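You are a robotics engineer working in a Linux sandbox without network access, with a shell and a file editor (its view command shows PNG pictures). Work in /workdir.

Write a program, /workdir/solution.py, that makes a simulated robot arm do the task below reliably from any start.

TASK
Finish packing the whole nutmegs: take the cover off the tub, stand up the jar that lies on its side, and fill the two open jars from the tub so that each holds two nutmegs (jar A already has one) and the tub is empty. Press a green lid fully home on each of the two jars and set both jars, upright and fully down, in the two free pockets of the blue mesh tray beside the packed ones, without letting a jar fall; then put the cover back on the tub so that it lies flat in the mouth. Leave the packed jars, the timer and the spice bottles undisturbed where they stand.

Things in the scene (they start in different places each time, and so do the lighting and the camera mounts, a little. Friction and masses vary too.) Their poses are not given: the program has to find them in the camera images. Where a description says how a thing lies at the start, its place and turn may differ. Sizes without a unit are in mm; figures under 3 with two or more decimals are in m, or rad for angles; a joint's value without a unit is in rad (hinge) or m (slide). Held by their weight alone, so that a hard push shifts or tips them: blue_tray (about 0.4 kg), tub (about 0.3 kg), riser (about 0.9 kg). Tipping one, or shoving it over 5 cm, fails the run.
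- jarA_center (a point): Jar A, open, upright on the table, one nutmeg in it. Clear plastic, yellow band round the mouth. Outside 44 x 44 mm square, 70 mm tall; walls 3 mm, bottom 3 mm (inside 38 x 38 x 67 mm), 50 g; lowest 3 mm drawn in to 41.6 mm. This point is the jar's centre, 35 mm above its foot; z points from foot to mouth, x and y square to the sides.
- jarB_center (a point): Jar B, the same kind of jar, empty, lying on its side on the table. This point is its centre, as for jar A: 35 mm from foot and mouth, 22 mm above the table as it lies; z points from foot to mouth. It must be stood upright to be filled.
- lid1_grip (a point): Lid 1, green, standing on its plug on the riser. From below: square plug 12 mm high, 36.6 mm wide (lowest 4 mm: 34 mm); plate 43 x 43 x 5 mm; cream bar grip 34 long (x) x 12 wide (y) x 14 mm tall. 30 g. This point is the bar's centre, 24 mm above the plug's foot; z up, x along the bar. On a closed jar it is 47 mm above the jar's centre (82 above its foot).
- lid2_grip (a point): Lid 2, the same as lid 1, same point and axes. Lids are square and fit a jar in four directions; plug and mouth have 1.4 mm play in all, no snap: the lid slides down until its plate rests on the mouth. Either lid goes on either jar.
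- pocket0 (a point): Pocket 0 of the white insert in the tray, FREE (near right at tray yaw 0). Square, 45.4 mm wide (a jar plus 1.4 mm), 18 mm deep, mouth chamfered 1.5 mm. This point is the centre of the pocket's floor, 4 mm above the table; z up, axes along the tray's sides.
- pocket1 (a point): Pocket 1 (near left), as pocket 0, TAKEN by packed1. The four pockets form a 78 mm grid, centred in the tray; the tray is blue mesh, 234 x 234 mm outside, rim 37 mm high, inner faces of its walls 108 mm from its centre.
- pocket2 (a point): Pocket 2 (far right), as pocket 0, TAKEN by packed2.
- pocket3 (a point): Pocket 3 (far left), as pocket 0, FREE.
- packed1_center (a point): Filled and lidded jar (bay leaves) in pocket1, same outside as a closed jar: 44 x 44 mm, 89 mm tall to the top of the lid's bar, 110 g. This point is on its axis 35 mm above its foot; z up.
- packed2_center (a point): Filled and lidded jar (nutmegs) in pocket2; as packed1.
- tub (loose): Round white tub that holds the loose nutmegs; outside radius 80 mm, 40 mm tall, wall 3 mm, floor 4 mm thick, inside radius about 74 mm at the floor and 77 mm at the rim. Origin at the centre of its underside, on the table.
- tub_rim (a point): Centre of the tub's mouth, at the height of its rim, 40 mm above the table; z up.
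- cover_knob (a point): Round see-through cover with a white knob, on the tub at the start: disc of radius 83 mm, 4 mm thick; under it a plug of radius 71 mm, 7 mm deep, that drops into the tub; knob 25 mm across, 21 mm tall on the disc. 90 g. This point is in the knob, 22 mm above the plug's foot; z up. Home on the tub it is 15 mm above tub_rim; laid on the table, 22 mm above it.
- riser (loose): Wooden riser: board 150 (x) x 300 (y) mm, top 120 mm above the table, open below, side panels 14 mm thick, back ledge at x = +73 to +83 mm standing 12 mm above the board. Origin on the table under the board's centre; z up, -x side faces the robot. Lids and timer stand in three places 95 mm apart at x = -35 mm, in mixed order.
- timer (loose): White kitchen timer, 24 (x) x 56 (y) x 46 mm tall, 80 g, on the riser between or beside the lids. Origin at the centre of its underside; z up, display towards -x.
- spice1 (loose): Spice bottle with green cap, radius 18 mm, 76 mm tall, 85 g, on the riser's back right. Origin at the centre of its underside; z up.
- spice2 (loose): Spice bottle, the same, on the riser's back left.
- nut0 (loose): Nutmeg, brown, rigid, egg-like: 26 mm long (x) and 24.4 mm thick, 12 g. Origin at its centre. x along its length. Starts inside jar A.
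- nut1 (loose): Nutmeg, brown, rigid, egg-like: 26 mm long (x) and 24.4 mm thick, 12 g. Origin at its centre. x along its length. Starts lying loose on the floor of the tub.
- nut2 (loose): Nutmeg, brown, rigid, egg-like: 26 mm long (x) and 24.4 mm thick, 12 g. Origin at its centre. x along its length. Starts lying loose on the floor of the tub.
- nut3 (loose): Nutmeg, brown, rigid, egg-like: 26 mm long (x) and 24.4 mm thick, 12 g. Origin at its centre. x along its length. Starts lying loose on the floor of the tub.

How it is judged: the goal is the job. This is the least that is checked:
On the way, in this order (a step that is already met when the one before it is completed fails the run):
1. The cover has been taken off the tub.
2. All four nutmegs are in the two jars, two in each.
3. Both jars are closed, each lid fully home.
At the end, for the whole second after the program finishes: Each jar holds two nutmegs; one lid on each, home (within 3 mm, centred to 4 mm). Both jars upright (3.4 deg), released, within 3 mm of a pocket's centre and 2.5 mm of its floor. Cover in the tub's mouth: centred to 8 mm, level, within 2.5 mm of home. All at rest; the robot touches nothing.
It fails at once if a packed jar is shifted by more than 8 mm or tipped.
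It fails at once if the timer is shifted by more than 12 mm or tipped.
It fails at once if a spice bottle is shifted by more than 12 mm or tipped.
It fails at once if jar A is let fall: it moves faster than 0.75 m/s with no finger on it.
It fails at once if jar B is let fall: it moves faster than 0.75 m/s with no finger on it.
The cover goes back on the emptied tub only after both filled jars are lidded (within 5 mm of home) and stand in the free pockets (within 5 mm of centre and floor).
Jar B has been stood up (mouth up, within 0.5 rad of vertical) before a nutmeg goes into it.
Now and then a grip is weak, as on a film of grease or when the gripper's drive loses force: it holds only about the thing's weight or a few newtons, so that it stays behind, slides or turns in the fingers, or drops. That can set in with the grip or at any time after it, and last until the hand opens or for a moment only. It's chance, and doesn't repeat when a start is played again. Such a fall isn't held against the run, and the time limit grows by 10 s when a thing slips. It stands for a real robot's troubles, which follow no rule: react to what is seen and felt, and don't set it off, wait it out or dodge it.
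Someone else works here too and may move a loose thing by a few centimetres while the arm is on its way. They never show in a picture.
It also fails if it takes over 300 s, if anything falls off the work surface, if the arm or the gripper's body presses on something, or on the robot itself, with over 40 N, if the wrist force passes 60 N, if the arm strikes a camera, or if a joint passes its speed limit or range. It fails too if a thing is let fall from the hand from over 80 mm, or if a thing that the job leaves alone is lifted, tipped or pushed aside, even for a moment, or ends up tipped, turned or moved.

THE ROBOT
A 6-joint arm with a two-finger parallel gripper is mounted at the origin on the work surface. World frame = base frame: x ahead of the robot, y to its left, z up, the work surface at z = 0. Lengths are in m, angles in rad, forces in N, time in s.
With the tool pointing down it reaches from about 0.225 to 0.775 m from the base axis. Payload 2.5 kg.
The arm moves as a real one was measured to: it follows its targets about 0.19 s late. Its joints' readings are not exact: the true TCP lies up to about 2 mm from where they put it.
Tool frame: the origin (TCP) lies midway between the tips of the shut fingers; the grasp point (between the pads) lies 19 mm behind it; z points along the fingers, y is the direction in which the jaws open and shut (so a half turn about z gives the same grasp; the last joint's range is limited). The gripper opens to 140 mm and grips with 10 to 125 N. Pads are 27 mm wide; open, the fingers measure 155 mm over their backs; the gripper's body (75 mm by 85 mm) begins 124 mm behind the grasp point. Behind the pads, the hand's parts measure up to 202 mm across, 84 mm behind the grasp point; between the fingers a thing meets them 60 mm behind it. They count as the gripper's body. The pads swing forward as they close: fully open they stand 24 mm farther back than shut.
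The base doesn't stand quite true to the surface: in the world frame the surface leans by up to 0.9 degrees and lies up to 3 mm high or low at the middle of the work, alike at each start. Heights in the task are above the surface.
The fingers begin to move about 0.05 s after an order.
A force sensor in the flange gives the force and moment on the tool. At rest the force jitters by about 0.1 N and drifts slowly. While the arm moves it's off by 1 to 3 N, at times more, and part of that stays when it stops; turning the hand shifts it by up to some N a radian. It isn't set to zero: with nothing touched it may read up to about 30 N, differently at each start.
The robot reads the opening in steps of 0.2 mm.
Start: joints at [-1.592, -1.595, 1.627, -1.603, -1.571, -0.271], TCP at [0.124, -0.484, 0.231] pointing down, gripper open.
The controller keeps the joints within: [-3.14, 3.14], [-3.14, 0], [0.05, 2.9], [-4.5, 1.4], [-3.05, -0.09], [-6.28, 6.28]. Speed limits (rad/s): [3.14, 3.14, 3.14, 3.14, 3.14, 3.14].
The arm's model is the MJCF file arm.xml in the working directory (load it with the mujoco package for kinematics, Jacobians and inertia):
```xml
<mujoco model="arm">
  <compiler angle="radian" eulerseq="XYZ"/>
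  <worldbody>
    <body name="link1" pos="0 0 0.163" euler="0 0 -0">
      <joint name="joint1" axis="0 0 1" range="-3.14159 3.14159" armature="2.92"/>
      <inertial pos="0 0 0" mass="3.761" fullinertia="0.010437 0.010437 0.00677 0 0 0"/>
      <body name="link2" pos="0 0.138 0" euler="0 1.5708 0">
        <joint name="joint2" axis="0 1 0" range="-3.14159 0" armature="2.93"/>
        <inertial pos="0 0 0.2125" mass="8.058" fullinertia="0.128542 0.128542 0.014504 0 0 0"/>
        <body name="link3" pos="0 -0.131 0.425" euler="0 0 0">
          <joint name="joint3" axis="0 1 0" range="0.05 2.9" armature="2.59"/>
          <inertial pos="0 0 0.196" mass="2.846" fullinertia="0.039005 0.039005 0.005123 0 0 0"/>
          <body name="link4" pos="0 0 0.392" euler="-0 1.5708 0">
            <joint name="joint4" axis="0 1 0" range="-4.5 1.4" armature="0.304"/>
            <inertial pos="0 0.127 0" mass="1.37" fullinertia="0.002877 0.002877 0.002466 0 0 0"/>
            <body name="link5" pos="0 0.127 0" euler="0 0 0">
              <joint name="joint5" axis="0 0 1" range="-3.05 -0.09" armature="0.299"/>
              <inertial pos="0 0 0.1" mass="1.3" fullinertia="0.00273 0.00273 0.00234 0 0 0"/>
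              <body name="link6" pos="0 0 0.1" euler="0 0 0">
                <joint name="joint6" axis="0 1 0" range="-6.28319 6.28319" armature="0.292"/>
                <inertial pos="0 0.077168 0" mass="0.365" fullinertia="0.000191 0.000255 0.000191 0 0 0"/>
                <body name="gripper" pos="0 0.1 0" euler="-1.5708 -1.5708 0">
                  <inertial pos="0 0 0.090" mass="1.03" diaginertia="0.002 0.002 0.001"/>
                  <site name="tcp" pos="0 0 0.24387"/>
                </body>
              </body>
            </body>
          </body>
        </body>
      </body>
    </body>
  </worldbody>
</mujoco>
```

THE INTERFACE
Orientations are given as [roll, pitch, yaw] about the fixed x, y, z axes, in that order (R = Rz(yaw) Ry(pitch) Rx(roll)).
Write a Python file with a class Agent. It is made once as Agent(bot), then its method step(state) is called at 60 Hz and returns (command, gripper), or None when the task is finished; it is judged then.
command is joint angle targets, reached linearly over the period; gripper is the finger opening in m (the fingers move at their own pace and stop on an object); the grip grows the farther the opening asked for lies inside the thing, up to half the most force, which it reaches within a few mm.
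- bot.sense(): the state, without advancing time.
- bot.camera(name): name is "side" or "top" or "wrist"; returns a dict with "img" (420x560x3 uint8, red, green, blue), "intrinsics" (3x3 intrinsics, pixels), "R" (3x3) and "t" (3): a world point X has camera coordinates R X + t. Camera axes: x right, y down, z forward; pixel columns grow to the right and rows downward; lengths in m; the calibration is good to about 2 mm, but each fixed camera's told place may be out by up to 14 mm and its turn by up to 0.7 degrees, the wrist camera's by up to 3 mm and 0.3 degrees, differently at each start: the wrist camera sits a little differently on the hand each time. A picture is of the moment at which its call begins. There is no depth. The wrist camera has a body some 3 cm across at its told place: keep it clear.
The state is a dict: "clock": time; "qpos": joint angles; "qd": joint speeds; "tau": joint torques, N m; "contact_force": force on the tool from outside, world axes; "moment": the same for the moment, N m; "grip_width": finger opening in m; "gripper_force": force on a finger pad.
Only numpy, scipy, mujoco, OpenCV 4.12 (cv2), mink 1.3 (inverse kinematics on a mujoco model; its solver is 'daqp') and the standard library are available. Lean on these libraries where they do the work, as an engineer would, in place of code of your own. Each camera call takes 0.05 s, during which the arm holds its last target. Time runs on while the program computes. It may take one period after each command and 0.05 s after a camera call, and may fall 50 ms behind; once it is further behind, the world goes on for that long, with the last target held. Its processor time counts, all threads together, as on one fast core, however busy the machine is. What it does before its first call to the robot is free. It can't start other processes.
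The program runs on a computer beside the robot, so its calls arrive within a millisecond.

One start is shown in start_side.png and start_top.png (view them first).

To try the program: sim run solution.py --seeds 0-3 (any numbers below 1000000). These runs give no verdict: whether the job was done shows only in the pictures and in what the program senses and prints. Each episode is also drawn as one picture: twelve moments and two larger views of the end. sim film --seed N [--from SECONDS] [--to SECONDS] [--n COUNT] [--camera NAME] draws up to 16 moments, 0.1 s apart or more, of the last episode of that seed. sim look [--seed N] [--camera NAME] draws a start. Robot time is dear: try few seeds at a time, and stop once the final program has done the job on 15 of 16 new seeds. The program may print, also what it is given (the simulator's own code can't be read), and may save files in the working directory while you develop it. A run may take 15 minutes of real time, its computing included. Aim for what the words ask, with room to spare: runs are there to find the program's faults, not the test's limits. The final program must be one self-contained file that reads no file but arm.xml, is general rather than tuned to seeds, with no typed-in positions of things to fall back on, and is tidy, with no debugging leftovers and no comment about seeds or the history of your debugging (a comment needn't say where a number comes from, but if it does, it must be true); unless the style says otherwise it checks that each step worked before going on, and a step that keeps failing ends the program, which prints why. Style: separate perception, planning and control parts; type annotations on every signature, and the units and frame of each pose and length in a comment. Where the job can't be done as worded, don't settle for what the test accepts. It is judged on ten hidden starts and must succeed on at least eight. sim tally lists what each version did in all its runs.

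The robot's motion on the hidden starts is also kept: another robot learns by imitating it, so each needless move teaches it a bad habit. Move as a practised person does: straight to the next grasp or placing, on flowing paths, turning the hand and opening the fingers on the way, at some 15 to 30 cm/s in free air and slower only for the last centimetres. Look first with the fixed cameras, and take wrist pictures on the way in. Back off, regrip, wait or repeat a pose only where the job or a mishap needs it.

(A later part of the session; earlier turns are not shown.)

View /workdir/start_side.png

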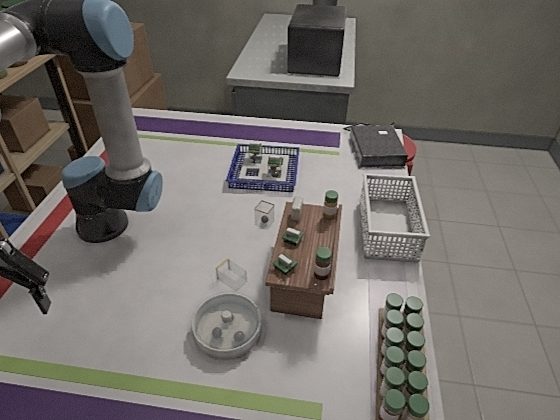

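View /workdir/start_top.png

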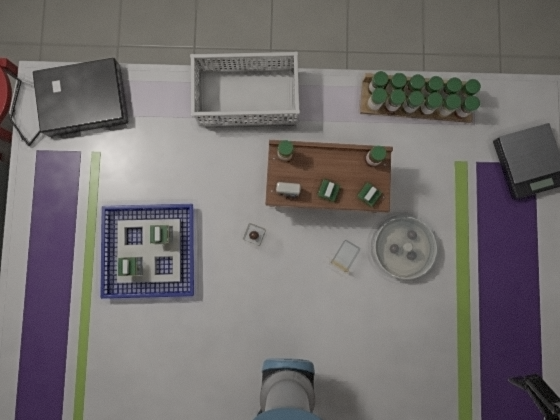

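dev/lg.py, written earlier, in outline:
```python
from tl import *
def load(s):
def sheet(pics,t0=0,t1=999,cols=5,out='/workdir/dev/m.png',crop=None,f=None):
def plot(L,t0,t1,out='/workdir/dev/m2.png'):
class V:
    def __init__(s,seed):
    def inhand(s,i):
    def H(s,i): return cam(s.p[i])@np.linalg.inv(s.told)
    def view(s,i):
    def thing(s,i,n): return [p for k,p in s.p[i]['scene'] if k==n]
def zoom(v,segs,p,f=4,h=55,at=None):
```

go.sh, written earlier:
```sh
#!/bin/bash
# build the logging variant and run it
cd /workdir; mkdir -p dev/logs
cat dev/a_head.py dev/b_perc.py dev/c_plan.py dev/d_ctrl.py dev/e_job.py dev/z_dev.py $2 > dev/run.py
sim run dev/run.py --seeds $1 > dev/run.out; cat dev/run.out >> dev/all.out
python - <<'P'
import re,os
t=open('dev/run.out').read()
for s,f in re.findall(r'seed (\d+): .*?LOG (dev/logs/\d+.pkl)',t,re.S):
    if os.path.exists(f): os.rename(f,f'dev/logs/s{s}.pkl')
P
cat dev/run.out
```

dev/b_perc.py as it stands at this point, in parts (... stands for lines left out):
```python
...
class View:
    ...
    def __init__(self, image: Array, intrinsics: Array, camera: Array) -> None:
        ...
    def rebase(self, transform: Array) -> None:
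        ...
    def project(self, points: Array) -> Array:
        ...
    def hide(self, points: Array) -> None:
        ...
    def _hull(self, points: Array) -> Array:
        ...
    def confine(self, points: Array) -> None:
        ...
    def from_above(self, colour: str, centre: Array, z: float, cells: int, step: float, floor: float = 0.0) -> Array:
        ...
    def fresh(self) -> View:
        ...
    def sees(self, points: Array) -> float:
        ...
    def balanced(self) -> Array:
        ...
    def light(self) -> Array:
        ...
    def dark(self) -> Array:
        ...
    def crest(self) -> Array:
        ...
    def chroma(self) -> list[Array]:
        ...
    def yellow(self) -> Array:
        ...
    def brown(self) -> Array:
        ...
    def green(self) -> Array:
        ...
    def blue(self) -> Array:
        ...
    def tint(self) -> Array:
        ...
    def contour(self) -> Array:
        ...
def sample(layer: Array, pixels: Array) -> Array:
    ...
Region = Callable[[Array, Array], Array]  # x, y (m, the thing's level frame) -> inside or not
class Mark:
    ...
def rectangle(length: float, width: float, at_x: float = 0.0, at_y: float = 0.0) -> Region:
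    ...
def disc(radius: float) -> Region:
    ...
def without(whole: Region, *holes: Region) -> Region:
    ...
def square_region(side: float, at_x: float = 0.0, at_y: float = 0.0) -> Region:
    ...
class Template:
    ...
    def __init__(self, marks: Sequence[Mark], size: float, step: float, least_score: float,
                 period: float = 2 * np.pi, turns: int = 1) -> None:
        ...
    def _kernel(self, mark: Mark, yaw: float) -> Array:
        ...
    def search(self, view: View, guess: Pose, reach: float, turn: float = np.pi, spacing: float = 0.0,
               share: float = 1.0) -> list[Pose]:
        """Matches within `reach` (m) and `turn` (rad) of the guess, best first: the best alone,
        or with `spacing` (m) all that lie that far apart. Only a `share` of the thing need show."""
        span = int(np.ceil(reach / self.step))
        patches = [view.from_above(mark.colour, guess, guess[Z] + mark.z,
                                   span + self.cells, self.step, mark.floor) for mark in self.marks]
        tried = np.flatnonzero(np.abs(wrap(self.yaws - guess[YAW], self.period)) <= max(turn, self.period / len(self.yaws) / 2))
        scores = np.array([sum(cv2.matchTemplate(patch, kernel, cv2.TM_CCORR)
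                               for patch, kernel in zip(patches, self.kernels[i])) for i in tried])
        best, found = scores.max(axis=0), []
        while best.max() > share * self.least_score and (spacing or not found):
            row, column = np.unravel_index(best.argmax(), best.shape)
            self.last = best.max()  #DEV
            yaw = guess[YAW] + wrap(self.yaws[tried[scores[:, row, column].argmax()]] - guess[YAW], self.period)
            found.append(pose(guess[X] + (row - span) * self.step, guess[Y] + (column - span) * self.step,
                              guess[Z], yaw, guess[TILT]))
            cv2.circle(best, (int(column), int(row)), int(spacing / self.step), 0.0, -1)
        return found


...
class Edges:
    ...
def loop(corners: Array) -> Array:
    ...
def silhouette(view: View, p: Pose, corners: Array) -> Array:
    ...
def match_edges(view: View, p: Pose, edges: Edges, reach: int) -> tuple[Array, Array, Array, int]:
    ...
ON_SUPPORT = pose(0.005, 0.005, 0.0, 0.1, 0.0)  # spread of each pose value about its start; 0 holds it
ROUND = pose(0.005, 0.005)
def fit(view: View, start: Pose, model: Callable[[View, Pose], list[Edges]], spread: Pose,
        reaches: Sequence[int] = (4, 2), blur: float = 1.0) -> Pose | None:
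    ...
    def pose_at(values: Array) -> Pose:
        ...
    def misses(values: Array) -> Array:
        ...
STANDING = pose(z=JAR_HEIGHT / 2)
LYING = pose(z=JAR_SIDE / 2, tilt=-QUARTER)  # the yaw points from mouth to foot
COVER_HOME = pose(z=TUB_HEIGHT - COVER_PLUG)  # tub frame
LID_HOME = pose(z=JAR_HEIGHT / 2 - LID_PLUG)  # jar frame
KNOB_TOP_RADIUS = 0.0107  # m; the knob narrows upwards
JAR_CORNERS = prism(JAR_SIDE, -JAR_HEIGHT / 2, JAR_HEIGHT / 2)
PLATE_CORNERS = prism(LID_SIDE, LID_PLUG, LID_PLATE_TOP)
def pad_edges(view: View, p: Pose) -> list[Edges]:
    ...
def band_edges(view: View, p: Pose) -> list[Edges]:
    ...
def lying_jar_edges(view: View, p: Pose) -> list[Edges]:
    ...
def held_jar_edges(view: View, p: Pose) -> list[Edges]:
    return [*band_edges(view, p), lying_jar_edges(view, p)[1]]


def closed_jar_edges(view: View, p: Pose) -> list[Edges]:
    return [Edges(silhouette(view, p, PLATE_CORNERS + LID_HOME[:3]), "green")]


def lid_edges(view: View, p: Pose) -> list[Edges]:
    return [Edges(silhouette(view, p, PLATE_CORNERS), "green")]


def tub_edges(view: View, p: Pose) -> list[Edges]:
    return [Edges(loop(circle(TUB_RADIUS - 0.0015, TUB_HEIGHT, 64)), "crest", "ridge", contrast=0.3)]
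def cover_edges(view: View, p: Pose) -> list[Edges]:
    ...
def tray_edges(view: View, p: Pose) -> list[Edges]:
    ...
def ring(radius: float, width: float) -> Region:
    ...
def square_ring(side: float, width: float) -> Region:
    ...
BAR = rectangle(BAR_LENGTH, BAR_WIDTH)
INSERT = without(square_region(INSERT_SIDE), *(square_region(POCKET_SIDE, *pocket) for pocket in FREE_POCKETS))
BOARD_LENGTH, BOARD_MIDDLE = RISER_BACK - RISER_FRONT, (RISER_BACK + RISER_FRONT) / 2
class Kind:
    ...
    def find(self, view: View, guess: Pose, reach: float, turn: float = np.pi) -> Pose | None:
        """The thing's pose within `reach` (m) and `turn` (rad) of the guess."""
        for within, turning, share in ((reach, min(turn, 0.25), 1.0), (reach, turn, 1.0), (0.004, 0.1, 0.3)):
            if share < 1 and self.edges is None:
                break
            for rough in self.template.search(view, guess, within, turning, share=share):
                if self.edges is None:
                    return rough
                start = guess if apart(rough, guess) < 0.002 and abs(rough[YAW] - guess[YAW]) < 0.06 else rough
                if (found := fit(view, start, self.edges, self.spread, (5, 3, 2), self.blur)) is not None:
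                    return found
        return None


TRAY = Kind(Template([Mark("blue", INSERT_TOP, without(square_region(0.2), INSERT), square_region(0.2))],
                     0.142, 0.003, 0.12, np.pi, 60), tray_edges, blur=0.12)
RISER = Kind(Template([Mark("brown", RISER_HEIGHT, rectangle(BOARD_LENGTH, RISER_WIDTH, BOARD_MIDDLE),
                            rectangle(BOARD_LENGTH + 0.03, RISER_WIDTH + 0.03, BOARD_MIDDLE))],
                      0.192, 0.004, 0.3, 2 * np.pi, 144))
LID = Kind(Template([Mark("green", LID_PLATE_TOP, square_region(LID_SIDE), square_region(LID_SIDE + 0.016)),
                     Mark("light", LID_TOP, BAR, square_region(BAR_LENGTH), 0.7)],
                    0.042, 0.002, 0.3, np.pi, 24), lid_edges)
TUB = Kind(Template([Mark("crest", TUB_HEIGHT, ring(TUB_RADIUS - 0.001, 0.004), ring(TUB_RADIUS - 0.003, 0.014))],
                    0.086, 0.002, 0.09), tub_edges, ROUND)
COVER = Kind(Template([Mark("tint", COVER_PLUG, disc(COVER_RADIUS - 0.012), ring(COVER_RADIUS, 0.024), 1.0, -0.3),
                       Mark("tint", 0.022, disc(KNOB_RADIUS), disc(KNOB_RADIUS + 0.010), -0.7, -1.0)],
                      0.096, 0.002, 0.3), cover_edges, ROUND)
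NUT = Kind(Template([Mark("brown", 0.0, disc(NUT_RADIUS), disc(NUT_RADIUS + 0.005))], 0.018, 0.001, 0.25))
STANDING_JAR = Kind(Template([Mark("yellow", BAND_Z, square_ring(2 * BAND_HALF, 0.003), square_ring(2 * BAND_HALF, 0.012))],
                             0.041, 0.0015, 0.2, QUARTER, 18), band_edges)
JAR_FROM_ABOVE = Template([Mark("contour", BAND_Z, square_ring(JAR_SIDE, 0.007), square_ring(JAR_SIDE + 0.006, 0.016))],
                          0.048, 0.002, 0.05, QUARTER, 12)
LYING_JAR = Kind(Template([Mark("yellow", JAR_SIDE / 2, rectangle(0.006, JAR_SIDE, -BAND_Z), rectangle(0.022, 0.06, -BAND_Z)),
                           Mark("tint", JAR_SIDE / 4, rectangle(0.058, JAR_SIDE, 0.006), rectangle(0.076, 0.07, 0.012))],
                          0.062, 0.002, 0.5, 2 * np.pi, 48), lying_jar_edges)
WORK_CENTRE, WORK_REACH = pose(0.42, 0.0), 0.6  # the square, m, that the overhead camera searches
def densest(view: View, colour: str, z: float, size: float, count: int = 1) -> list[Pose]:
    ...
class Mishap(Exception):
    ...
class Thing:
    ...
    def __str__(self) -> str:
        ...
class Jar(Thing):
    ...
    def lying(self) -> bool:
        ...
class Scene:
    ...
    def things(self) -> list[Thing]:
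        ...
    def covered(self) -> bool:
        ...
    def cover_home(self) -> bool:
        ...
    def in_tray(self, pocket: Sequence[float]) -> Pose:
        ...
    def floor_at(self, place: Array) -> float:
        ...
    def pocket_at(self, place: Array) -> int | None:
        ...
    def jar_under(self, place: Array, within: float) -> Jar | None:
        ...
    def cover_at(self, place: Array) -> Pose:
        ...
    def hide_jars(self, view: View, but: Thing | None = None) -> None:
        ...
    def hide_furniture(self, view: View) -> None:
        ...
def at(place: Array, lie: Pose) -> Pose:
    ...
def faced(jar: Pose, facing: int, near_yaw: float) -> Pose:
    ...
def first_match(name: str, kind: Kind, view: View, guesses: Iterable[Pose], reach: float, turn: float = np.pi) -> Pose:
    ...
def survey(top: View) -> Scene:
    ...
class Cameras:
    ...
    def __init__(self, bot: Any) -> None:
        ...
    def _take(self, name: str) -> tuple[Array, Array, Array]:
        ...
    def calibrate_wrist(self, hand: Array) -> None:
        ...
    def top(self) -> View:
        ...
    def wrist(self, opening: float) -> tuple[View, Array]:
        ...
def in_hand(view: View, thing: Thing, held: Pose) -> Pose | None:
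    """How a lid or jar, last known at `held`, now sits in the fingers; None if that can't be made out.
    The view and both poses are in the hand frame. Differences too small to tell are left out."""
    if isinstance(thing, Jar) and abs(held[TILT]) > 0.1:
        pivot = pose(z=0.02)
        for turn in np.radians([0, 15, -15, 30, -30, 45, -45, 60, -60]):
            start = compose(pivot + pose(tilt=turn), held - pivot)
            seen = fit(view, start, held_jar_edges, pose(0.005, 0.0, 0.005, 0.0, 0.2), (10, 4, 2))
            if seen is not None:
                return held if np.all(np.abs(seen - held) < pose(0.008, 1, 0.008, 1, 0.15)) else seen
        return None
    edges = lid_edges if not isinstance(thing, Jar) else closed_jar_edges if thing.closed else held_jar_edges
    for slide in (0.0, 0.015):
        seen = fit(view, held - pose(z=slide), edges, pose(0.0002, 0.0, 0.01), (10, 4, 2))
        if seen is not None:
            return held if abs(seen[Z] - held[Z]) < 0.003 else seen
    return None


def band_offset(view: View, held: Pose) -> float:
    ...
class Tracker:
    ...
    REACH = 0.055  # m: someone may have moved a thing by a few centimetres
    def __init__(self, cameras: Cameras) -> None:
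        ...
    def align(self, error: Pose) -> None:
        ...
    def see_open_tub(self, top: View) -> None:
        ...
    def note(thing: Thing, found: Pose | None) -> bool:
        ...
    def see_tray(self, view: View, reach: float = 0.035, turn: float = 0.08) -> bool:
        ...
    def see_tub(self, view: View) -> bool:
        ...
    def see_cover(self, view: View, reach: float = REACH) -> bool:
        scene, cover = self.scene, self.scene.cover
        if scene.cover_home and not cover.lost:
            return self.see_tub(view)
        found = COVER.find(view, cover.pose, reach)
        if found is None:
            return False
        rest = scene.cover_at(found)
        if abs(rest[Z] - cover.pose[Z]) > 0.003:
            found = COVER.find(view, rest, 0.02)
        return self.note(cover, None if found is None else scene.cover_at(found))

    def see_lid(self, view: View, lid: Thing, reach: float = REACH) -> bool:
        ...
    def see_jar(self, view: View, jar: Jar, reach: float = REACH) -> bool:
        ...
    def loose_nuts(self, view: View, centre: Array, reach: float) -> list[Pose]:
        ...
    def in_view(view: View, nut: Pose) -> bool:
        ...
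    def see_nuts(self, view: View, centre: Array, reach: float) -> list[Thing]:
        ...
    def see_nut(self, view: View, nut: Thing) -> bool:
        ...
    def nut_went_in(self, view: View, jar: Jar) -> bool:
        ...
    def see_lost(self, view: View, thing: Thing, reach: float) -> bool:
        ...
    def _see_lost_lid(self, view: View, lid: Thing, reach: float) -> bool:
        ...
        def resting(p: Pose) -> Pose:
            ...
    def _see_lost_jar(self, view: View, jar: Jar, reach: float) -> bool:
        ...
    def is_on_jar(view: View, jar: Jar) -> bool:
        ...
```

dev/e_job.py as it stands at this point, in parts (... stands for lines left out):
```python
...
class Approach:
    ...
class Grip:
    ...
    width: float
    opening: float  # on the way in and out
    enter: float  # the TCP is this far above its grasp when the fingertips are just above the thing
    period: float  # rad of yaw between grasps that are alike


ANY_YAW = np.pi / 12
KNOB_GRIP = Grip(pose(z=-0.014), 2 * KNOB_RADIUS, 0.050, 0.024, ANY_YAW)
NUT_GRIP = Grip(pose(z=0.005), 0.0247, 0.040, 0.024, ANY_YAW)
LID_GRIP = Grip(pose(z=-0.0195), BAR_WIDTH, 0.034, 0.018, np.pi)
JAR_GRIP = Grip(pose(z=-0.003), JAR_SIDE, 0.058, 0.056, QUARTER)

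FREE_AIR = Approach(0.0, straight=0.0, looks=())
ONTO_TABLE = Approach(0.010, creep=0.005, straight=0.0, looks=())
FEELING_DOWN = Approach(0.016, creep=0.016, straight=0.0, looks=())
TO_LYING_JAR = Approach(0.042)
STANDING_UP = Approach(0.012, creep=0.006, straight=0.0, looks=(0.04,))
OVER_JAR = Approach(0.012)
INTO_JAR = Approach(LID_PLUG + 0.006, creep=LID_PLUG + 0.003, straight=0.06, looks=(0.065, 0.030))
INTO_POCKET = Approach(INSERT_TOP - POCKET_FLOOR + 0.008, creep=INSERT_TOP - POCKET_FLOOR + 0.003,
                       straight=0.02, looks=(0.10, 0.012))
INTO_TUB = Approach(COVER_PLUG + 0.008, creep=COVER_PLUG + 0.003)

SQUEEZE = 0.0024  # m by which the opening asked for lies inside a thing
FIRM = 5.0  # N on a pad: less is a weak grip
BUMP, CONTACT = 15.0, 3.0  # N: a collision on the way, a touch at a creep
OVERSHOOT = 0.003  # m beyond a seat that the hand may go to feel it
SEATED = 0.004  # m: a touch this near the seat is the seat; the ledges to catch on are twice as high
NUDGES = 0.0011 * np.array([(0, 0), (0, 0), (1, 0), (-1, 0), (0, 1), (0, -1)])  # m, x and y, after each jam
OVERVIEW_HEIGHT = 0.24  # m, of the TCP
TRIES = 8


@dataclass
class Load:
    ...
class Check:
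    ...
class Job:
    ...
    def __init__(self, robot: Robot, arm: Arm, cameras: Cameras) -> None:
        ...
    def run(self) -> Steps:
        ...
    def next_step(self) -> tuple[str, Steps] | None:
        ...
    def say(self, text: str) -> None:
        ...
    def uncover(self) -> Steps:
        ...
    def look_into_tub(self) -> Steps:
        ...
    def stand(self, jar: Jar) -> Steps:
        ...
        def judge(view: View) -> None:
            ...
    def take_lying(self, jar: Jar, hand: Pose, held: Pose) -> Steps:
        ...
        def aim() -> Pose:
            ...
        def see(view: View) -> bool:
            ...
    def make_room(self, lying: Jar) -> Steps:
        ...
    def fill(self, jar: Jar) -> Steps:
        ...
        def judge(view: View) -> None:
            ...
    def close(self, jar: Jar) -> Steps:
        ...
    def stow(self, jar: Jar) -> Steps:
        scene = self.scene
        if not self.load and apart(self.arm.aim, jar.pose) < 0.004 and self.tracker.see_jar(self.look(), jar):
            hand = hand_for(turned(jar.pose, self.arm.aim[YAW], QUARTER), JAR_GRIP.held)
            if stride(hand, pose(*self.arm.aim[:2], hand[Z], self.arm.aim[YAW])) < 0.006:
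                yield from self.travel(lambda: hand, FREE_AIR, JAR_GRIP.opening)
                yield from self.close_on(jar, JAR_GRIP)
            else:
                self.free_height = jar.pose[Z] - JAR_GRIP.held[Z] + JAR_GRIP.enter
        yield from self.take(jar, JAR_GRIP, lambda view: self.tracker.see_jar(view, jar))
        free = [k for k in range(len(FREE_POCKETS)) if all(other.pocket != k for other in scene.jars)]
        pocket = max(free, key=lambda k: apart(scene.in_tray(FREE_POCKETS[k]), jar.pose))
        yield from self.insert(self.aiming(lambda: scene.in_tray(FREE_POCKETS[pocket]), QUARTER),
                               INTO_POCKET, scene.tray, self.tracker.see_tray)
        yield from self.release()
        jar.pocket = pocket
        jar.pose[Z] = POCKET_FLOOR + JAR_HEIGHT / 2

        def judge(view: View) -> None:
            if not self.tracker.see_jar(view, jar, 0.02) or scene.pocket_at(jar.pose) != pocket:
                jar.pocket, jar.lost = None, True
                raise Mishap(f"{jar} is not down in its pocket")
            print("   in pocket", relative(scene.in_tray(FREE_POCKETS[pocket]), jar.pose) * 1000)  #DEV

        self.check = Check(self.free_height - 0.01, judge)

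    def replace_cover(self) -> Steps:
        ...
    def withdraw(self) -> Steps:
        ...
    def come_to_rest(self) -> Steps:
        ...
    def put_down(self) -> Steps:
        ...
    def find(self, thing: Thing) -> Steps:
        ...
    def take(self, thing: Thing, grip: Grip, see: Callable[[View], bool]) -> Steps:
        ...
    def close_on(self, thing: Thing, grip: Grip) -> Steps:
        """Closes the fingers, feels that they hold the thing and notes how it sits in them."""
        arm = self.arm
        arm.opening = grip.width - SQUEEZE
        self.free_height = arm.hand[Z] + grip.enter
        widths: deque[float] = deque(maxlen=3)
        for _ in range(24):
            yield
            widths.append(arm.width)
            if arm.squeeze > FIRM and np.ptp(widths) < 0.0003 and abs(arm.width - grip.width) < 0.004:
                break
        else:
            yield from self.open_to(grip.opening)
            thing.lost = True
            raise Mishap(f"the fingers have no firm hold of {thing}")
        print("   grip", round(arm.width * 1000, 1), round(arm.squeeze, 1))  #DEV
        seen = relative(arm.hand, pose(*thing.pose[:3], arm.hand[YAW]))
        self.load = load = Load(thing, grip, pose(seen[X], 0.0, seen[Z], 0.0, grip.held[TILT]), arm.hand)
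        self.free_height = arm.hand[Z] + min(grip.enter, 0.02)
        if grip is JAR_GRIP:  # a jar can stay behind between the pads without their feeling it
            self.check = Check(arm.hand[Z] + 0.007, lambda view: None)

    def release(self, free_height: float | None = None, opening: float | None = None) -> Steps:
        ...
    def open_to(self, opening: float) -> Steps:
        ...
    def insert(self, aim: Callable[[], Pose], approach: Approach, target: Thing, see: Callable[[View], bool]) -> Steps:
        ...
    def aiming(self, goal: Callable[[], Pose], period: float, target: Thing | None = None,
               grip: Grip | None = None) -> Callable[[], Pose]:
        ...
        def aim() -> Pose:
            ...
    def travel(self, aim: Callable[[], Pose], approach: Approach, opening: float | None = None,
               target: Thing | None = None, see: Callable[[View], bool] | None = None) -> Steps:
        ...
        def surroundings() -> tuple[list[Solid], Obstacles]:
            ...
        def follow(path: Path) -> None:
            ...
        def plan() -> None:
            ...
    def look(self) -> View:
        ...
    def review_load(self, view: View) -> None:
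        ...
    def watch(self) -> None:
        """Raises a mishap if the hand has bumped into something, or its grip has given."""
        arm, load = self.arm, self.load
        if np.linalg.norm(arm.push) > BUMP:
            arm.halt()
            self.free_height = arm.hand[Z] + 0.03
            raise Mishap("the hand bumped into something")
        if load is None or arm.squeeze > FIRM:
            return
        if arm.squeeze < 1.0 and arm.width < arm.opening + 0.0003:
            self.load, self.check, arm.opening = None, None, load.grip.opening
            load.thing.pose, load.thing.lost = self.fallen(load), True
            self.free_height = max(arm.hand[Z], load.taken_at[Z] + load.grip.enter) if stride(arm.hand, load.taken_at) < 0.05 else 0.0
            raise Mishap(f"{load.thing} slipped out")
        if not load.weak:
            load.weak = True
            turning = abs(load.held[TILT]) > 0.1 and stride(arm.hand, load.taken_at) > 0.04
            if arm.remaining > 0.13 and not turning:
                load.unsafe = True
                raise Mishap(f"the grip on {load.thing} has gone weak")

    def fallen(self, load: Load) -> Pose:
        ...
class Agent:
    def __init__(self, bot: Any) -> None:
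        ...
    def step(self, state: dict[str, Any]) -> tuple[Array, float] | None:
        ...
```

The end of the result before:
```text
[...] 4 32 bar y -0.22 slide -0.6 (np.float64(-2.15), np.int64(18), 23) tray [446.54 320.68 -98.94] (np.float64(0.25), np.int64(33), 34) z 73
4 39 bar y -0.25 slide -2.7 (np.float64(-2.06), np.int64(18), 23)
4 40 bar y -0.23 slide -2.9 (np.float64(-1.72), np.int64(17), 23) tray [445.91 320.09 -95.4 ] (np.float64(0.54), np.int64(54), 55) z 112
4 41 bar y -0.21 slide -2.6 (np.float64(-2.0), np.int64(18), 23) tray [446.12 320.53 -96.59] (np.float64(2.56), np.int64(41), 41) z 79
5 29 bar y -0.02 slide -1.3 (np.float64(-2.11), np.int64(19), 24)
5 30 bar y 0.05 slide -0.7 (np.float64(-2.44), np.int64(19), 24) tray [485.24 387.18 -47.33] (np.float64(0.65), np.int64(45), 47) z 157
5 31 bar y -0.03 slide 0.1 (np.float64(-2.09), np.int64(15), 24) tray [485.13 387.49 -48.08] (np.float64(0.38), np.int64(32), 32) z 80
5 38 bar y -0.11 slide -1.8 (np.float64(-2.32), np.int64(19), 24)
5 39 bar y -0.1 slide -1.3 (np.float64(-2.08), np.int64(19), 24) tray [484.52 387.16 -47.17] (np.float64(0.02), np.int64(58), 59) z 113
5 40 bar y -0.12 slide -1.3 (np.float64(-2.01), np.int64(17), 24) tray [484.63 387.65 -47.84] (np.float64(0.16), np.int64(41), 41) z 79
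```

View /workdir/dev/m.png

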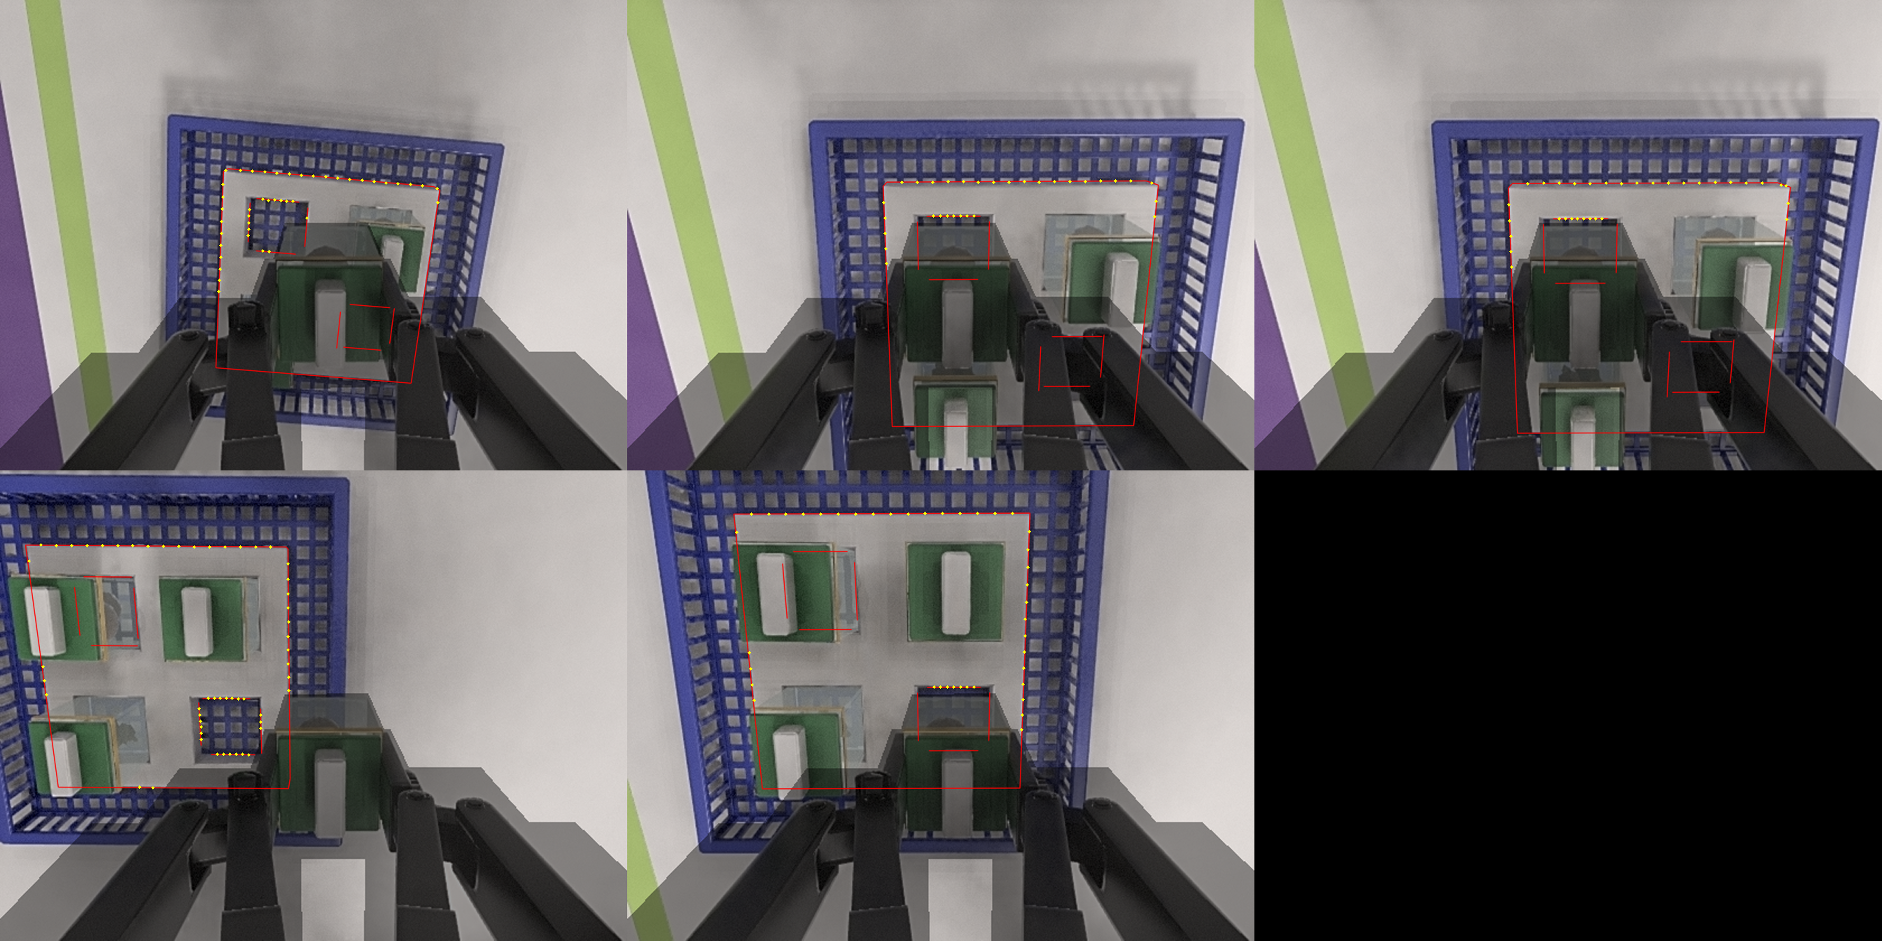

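```bash
cd /workdir/dev; cat > t14.py <<'E'
from lg import *
np.set_printoptions(precision=2)
def front(v,p):
    return [Edges(loop(square(LID_SIDE/2,LID_HOME[Z]+LID_PLUG))[3:],'green')]
out=[];o2=[]
for seed in (1,2,3,4,5):
  a=V(seed)
  for i,c in enumerate(a.p):
    if i>20 and c['load'] and c['load'][0].startswith('jar'):
      v=a.inhand(i); h=c['load'][1].copy(); h[2]=-.003; pts,nr,px,n=match_edges(v,h,front(v,h)[0],10); out.append((round(np.median(((px-v.project(apply(matrix(h),pts)))*nr).sum(1)),1).item(),len(pts)))
    if c['load'] and c['load'][0]=='lid':
      v=a.inhand(i); h=c['load'][1]; o2.append(round((fit(v,h,lid_edges,pose(.0002,0,.01),(10,4,2))-h)[2]*1e3,1).item())
print(out); print(o2)
# drift of the estimates with height, speed and offset
rows=[]
for seed in (1,2,3,4,5):
  a=V(seed); L=a.L; groups={}
  for i,c in enumerate(a.p):
    if i<8 or c['name']!='wrist': continue
    H=pose_of(a.H(i)); k=np.searchsorted(L[:,0],c['st']['clock']); vel=(L[k,1:4]-L[k-2,1:4])*30
    if abs(H[4])>.05: continue
    v=a.view(i); ld=c['load']
    if ld: v.hide(apply(a.H(i)@matrix(ld[1]),prism(.046,-.036,.055) if ld[0].startswith('jar') else prism(.046,0,.032) if ld[0]=='lid' else prism(.027,-.014,.014)))
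    for n,p in c['scene']:
      if n.startswith('jar') and abs(p[4])<.1 and apart(p,H)<.12 and not(ld and ld[0]==n) and abs(p[2]-.035)<.002:
        f=STANDING_JAR.find(v,pose(*p[:4]),.01)
        if f is not None and fit.last[2]>20: groups.setdefault((n,round(f[0]*100/3),round(f[1]*100/3)),[]).append((f,H,vel,.066))
  for g in groups.values():
    if len(g)>2:
      A=[];b=[]
      for f,H,vel,z in g:
        d=H[2]-z; c_,s_=np.cos(H[3]),np.sin(H[3]); r=f[:2]-H[:2]
        sx=np.zeros(10); sy=np.zeros(10); sx[2*seed-2:2*seed]=c_*d,-s_*d; sy[2*seed-2:2*seed]=s_*d,c_*d
        A.append([np.r_[d,0,vel[0],r[0],c_,-s_,sx],np.r_[0,d,vel[1],r[1],s_,c_,sy]]); b.append(f[:2])
      A=np.array(A);b=np.array(b); rows.append(((A-A.mean(0)).reshape(-1,16),(b-b.mean(0)).ravel()))
A=np.vstack([r[0] for r in rows]); b=np.concatenate([r[1] for r in rows]); print(A.shape,b.std()*1e3)
R=np.c_[np.zeros((10,6)),np.eye(10)*.07]; x=np.linalg.lstsq(np.vstack([A,R]),np.r_[b,np.zeros(10)])[0]; sd=(A@x-b).std()
print(x*1e3,sd*1e3,np.sqrt(np.diag(np.linalg.inv(A.T@A+R.T@R)))[:6]*sd*1e3)
E
python t14.py
```

```text
[(-2.0, 13), (-2.0, 13), (-2.1, 13), (-2.1, 13), (-2.2, 13), (-2.4, 13), (-2.3, 13), (-1.6, 13), (-1.4, 13), (-1.3, 13), (0.3, 13), (-0.2, 13), (-0.4, 13), (-0.1, 13), (0.3, 13), (0.2, 13), (-1.4, 13), (-1.7, 13), (-1.9, 13), (-1.9, 13), (-0.5, 13), (0.3, 13), (-0.5, 13), (-1.5, 13), (-2.5, 13), (-2.6, 13), (-1.8, 13), (-2.6, 13), (-2.4, 13)]
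[1.4, 1.2, 0.9, -0.2, -0.4, -0.4, 1.3, 1.0, -0.3, -1.0, -1.3, -1.6, -0.7, -1.0, 0.6, 0.5, 0.1, 0.1, -0.0, -0.1, -0.0, -0.2]
(90, 16) 0.24846303823104673
[ 0.04 -0.27  0.04 -3.5  -0.53 -0.37 -1.09 -2.1  -1.69  2.27 -2.07  0.87  2.07 -0.14 -0.86  1.06] 0.17040758656949848 [2.02 2.35 0.22 0.53 0.12 0.12]
```

```bash
cd /workdir/dev; python - <<'E'
def R(a,b):
    global s
    assert a in s,a
    s=s.replace(a,b)
s=open('b_perc.py').read()
R('''    edges = lid_edges if not isinstance(thing, Jar) else closed_jar_edges if thing.closed else held_jar_edges
    for slide in (0.0, 0.015):
        seen = fit(view, held - pose(z=slide), edges, pose(0.0002, 0.0, 0.01), (10, 4, 2))
        if seen is not None:
            return held if abs(seen[Z] - held[Z]) < 0.003 else seen
    return None''','''    edges, blur = lid_edges, 1.0
    if isinstance(thing, Jar):
        edges, blur = (held_lid_edges, 0.1) if thing.closed else (held_jar_edges, 1.0)
    for slide, reaches in ((0.0, (3, 2)), (0.010, (8, 3, 2)), (0.025, (8, 3, 2))):
        seen = fit(view, held - pose(z=slide), edges, pose(z=0.01), reaches, blur)
        if seen is not None:
            return held if abs(seen[Z] - held[Z]) < 0.004 else seen
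    return None''')
R('''def lid_edges(''','''def held_lid_edges(view: View, p: Pose) -> list[Edges]:
    """The near edge of the lid on a jar in the hand; the others may lie against other lids."""
    return [Edges(loop(square(LID_SIDE / 2, JAR_HEIGHT / 2))[3:], "green", inset=1.3)]


def lid_edges(''')
open('b_perc.py','w').write(s)
s=open('e_job.py').read()
R('Check(arm.hand[Z] + 0.007,','Check(arm.hand[Z] + 0.009,')
R('SEATED = 0.004  # m: a touch this near the seat is the seat; the ledges to catch on are twice as high','SEATED = 0.005  # m: a touch this near the seat is the seat; the lowest ledge to catch on is 8 mm above it\nPOCKET_TRIM = pose(y=0.0003)  # m, hand frame: the mean miss, found by feeling the play of jars in their pockets')
R('''        yield from self.insert(self.aiming(lambda: scene.in_tray(FREE_POCKETS[pocket]), QUARTER),
                               INTO_POCKET, scene.tray, self.tracker.see_tray)''','''        aim = self.aiming(lambda: scene.in_tray(FREE_POCKETS[pocket]), QUARTER)
        yield from self.insert(lambda: compose(aim(), POCKET_TRIM), INTO_POCKET, scene.tray, self.tracker.see_tray)''')
R('''            print("   in pocket", relative(scene.in_tray(FREE_POCKETS[pocket]), jar.pose) * 1000)  #DEV\n''','')
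open('e_job.py','w').write(s)
E
cat > inj_base.py <<'E'

_say = Job.say
def say(self, text):
    if not text.startswith(' '): self.cur = text
    _say(self, text)
Job.say = say
_A2 = Agent
class Agent(_A2):
    until = -1
    def step(s, st):
        r = super().step(st)
        if r is None: return r
        j, a = s.job, s.arm
        if j.load and st['clock'] > s.until + .5:
            for k, (name, cond) in enumerate(FAULTS):
                if name in j.cur and cond(j, a, stride(a.hand, j.load.taken_at)):
                    print(f"{st['clock']:6.1f} INJECT drop", name, a.hand); FAULTS.pop(k); s.until = st['clock'] + .2; s.w = a.width + .004; break
        return (r[0], s.w) if st['clock'] < s.until else r
E
cat inj_base.py - > injA.py <<'E'
FAULTS = [('take the cover', lambda j,a,d: apart(a.hand, j.scene.tub.pose) > .10),
          ('stand jar', lambda j,a,d: d > .10),
          ('nutmeg into jar B', lambda j,a,d: a.hand[Z] > .045),
          ('close jar B', lambda j,a,d: d > .001),
          ('set jar B', lambda j,a,d: d > .001),
          ('close jar A', lambda j,a,d: a.remaining < .02 and d > .05),
          ('cover back', lambda j,a,d: apart(a.hand, j.scene.tub.pose) < .05)]
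E
./go.sh 6 dev/injA.py | grep -v -e "look [0-9]* \[" -e grip\ [0-9] -e brown -e band
```

```text
seed 6: ran (31.46 s, 0.14 s of it while the program computed)
  peaks (forces smoothed over 0.04 s; joint_speed as a share of its limit): {'wrist_N': 19.67, 'joint_speed': 0.39}
  printed:
    LOG dev/logs/76540636.pkl
       0.0 s  take the cover off
       3.6 INJECT drop take the cover [ 0.3797 -0.3227  0.0861 -1.309  -0.0001]
       4.0 s    the cover slipped out
       4.6 s  find the cover
       4.9 s    the hand bumped into something
       5.2 s  find the cover
       6.6 s  take the cover off
       look 114 False
       look 27 False
       7.9 s    the cover is not where it was
       8.2 s  find the cover
       9.6 s  take the cover off
       look 26 False
      10.7 s    the cover is not where it was
      11.1 s  find the cover
      12.4 s  take the cover off
       look 113 False
       look 27 False
      13.5 s    the cover is not where it was
      13.9 s  find the cover
      16.3 s  take the cover off
       look 26 False
      17.6 s    the cover is not where it was
      17.9 s  find the cover
      20.4 s  take the cover off
       look 28 False
      21.6 s    the cover is not where it was
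      22.0 s  find the cover
      24.5 s  take the cover off
       look 28 False
      25.7 s    the cover is not where it was
      26.1 s  find the cover
      28.5 s  take the cover off
       look 111 False
       look 26 False
      29.8 s    the cover is not where it was
      30.2 s  giving up: could not take the cover off in 8 tries, the last because the cover is not where it was
seed 6 drawn, picture: /workdir/pics/film_42_6.png
1 run
```

```bash
cd /workdir/dev; python -c "
from lg import *
a=V(6); ims=[]
g=lambda m:np.repeat(np.clip(m*255,0,255).astype(np.uint8)[...,None],3,2)
for i in (4,5,6,7,8,9):
  v=a.view(i); p=a.thing(i+1,'cover')[0]; print(a.p[i]['st']['clock'],p,a.thing(i,'tub'),pose_of(a.H(i))); ims+=[draw(v,cover_edges(v,p)[0].segments,p,1),g((v.tint+.5)/2.5)]
mont(ims,'m.png',4,.85)"; sim film --seed 6 --from 3.4 --to 5.4 --n 12
```

View /workdir/dev/m.png

```text
4.6417 [ 0.3174 -0.3692  0.      0.      0.    ] [array([ 0.4621, -0.2597,  0.    ,  0.    ,  0.    ])] [ 0.3051 -0.3783  0.0426 -1.3092 -0.0024]
5.175 [ 0.3174 -0.3692  0.      0.      0.    ] [array([ 0.4621, -0.2597,  0.    ,  0.    ,  0.    ])] [ 0.3051 -0.3767  0.045  -1.3093 -0.0002]
6.5917 [ 0.3463 -0.3497  0.0205 -2.481   0.2762] [array([ 0.4621, -0.2597,  0.    ,  0.    ,  0.    ])] [ 0.3045 -0.3209  0.2409 -1.3092 -0.0003]
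7.475 [ 0.3463 -0.3497  0.0205 -2.481   0.2762] [array([ 0.4621, -0.2597,  0.    ,  0.    ,  0.    ])] [ 0.3317 -0.3428  0.1421 -2.024   0.1675]
7.8583 [ 0.3463 -0.3497  0.0205 -2.481   0.2762] [array([ 0.4621, -0.2597,  0.    ,  0.    ,  0.    ])] [ 0.3426 -0.3519  0.0836 -2.4317  0.2637]
8.2417 [ 0.3463 -0.3497  0.0205 -2.481   0.2762] [array([ 0.4621, -0.2597,  0.    ,  0.    ,  0.    ])] [ 0.3433 -0.3521  0.0609 -2.4832  0.2767]
picture: /workdir/dev/pics/part_0_6.png
```

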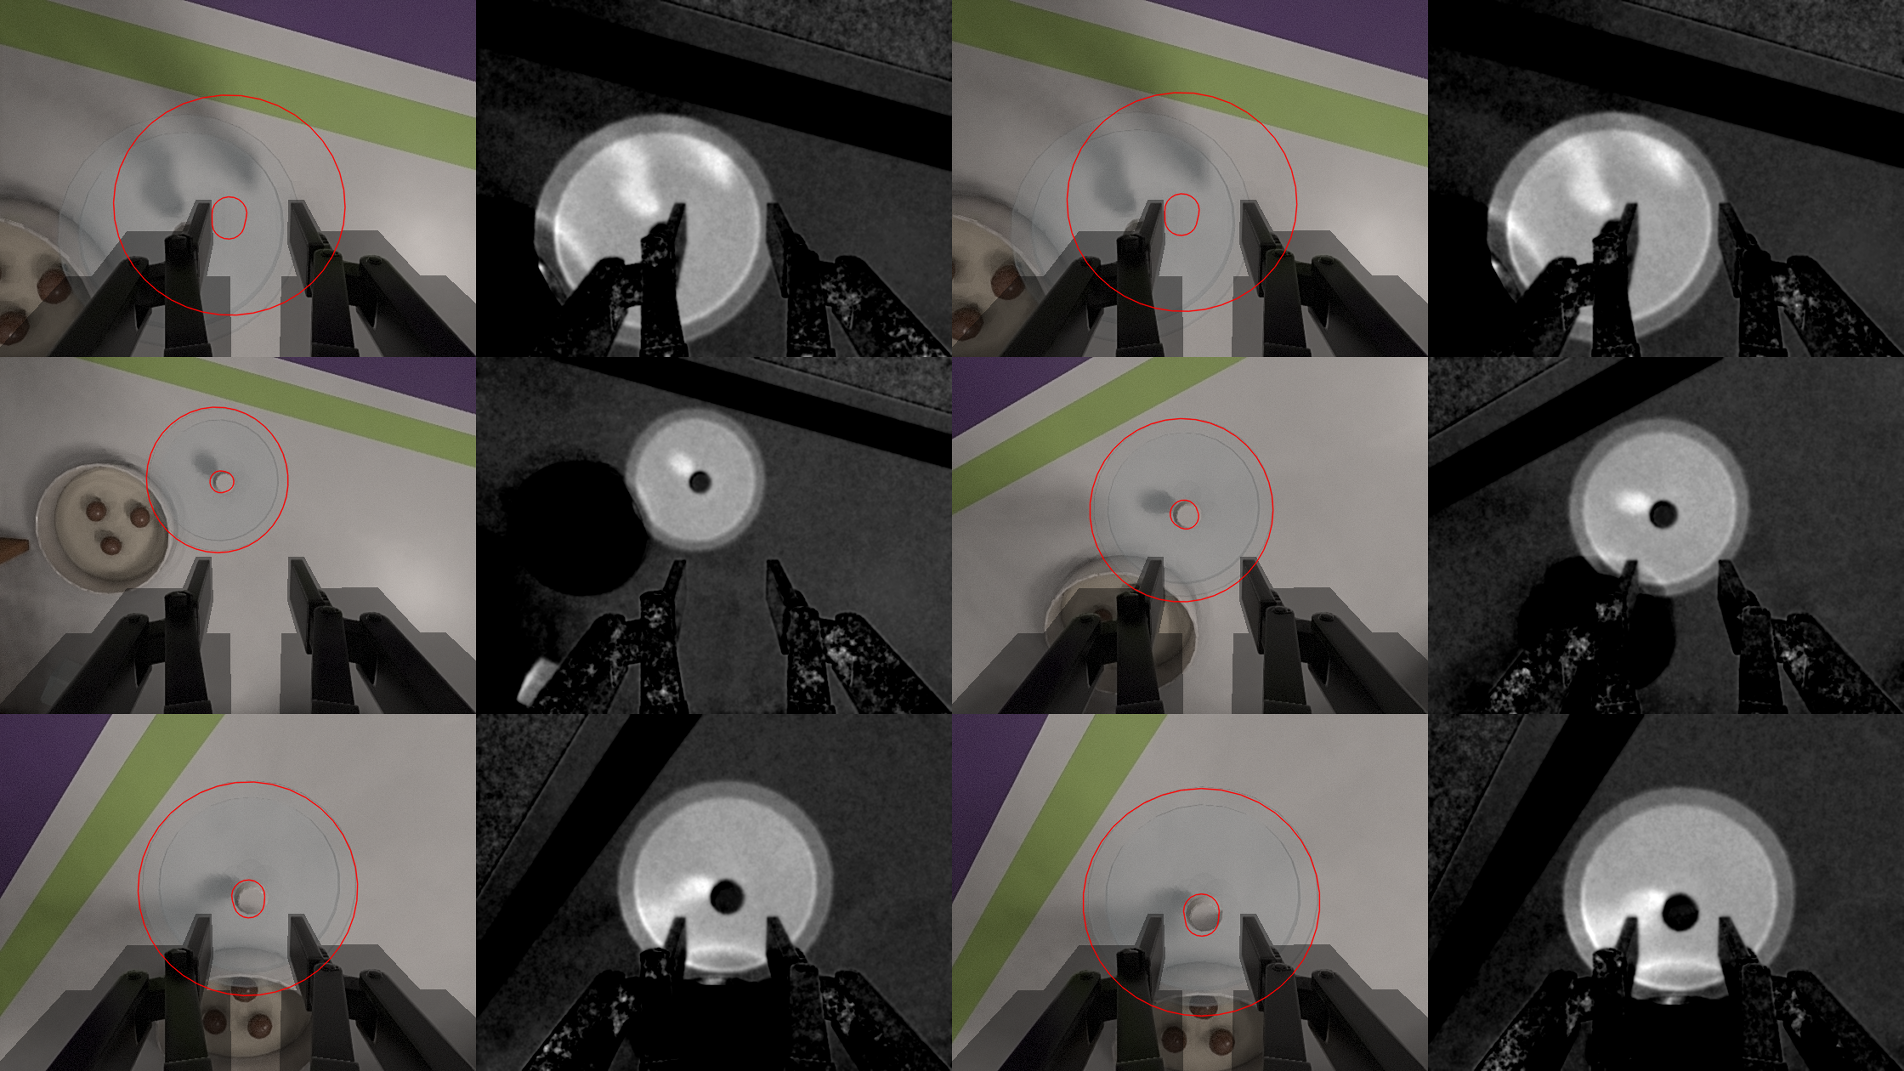

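```bash
cd /workdir/dev; python - <<'E'
def R(a,b):
    global s
    assert a in s,a
    s=s.replace(a,b)
s=open('b_perc.py').read()
R('''guess[Z], yaw, guess[TILT]))''','''guess[Z], yaw if len(self.yaws) > 1 else guess[YAW], guess[TILT]))''')
R('''0.096, 0.002, 0.3), cover_edges, ROUND)''','''0.096, 0.002, 0.3), cover_edges, ROUND, blur=2.0)''')
R('''        found = COVER.find(view, cover.pose, reach)
        if found is None:
            return False
        rest = scene.cover_at(found)
        if abs(rest[Z] - cover.pose[Z]) > 0.003:
            found = COVER.find(view, rest, 0.02)
        return self.note(cover, None if found is None else scene.cover_at(found))''','''        rough = COVER.template.search(view, cover.pose, reach) if cover.lost else [cover.pose]
        for guess in rough:
            for _ in range(2):  # how it rests depends on where it is, and the other way round
                guess = scene.cover_at(guess)
                found = COVER.find(view, guess, 0.02 if cover.lost else reach)
                if found is None or abs(scene.cover_at(found)[Z] - guess[Z]) < 0.003:
                    break
                guess = found
            return self.note(cover, None if found is None else scene.cover_at(found))
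        return False''')
open('b_perc.py','w').write(s)
s=open('e_job.py').read()
R('''            self.free_height = max(arm.hand[Z], load.taken_at[Z] + load.grip.enter) if stride(arm.hand, load.taken_at) < 0.05 else 0.0
''','''            stayed = stride(arm.hand, load.taken_at) < 0.05
            self.free_height = load.taken_at[Z] + load.grip.enter if stayed else load.thing.pose[Z] + 0.065
''')
R('KNOB_GRIP = Grip(pose(z=-0.014)','KNOB_GRIP = Grip(pose(z=-0.0145)')
open('e_job.py','w').write(s)
E
./go.sh 6 dev/injA.py | grep -v -e "look [0-9]* \[" -e grip\ [0-9] -e brown -e band
```

```text
seed 6: ran (87.36 s, 0.16 s of it while the program computed)
  peaks (forces smoothed over 0.04 s; joint_speed as a share of its limit): {'wrist_N': 15.76, 'joint_speed': 0.56}
  printed:
    LOG dev/logs/76540636.pkl
       0.0 s  take the cover off
       3.7 INJECT drop take the cover [ 0.3797 -0.323   0.0866 -1.309  -0.0001]
       4.0 s    the cover slipped out
       4.6 s  find the cover
       6.0 s  take the cover off
       touch [-0.   0.   2.9  0.1 -0.2]
       9.3 s  look into the tub
       9.4 s  stand jar B up
      13.4 INJECT drop stand jar [ 0.4603 -0.0279  0.0641 -0.5327 -0.0642]
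      13.7 s    jar B slipped out
      13.9 s  find jar B
      13.9 s  stand jar B up
      13.9 s    jar A is in the way
       touch [-0.   0.  -0.  -0.   0.2]
      18.0 s  stand jar B up
       touch [ 0.  -0.  -1.5 -0.1  0. ]
      23.2 s  put a nutmeg into jar B
      26.1 INJECT drop nutmeg into jar B [ 0.457  -0.2303  0.0462 -1.0478  0.0003]
      26.2 s    the grip on the nutmeg has gone weak
      26.4 s  put the nutmeg down
       touch [ 0.   0.  -0.1  0.1 -0.1]
      28.5 s  find the nutmeg
      28.5 s  put a nutmeg into jar B
      31.1 s  put a nutmeg into jar A
      35.2 s  put a nutmeg into jar B
      39.2 s  close jar B
      41.2 INJECT drop close jar B [0.5552 0.0252 0.1408 0.2314 0.0005]
      41.2 s    the grip on the lid has gone weak
      41.4 s  put the lid down
      41.5 s    the lid slipped out
      41.6 s  find the lid
      41.6 s  close jar B
       touch [-0.   0.  -0.1 -0.   0.1]
      45.3 s  set jar B in the tray
      46.3 INJECT drop set jar B [ 0.4065 -0.0059  0.0392  0.3209  0.0005]
      46.4 s    the grip on jar B has gone weak
      46.5 s  put jar B down
       touch [ 0.1 -0.1 -0.  -0.  -0.4]
      46.8 s  find jar B
      46.8 s  set jar B in the tray
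       touch [-0.1 -0.   0.6 -0.1  0.3]
      51.6 s  close jar A
      56.3 INJECT drop close jar A [ 0.3187 -0.1387  0.1025 -1.0058  0.0003]
      56.6 s    the lid slipped out
      56.7 s  find the lid
      56.7 s  set jar A in the tray
       touch [-0.1 -0.   0.3 -0.   0.2]
      61.8 s  put the cover back
      66.5 INJECT drop cover back [ 0.4234 -0.2902  0.0999  0.0003 -0.    ]
      66.8 s    the cover slipped out
      67.2 s  find the cover
      69.6 s    the cover is nowhere to be seen
      69.8 s  find the cover
      71.9 s    the cover is nowhere to be seen
      72.1 s  find the cover
      74.2 s    the cover is nowhere to be seen
      74.4 s  find the cover
      76.5 s    the cover is nowhere to be seen
      76.7 s  find the cover
      78.9 s    the cover is nowhere to be seen
      79.1 s  find the cover
      81.2 s    the cover is nowhere to be seen
      81.4 s  find the cover
      83.5 s    the cover is nowhere to be seen
      83.7 s  find the cover
      85.9 s    the cover is nowhere to be seen
      86.1 s  giving up: could not find the cover in 8 tries, the last because the cover is nowhere to be seen
seed 6 drawn, picture: /workdir/pics/film_43_6.png
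1 run
```

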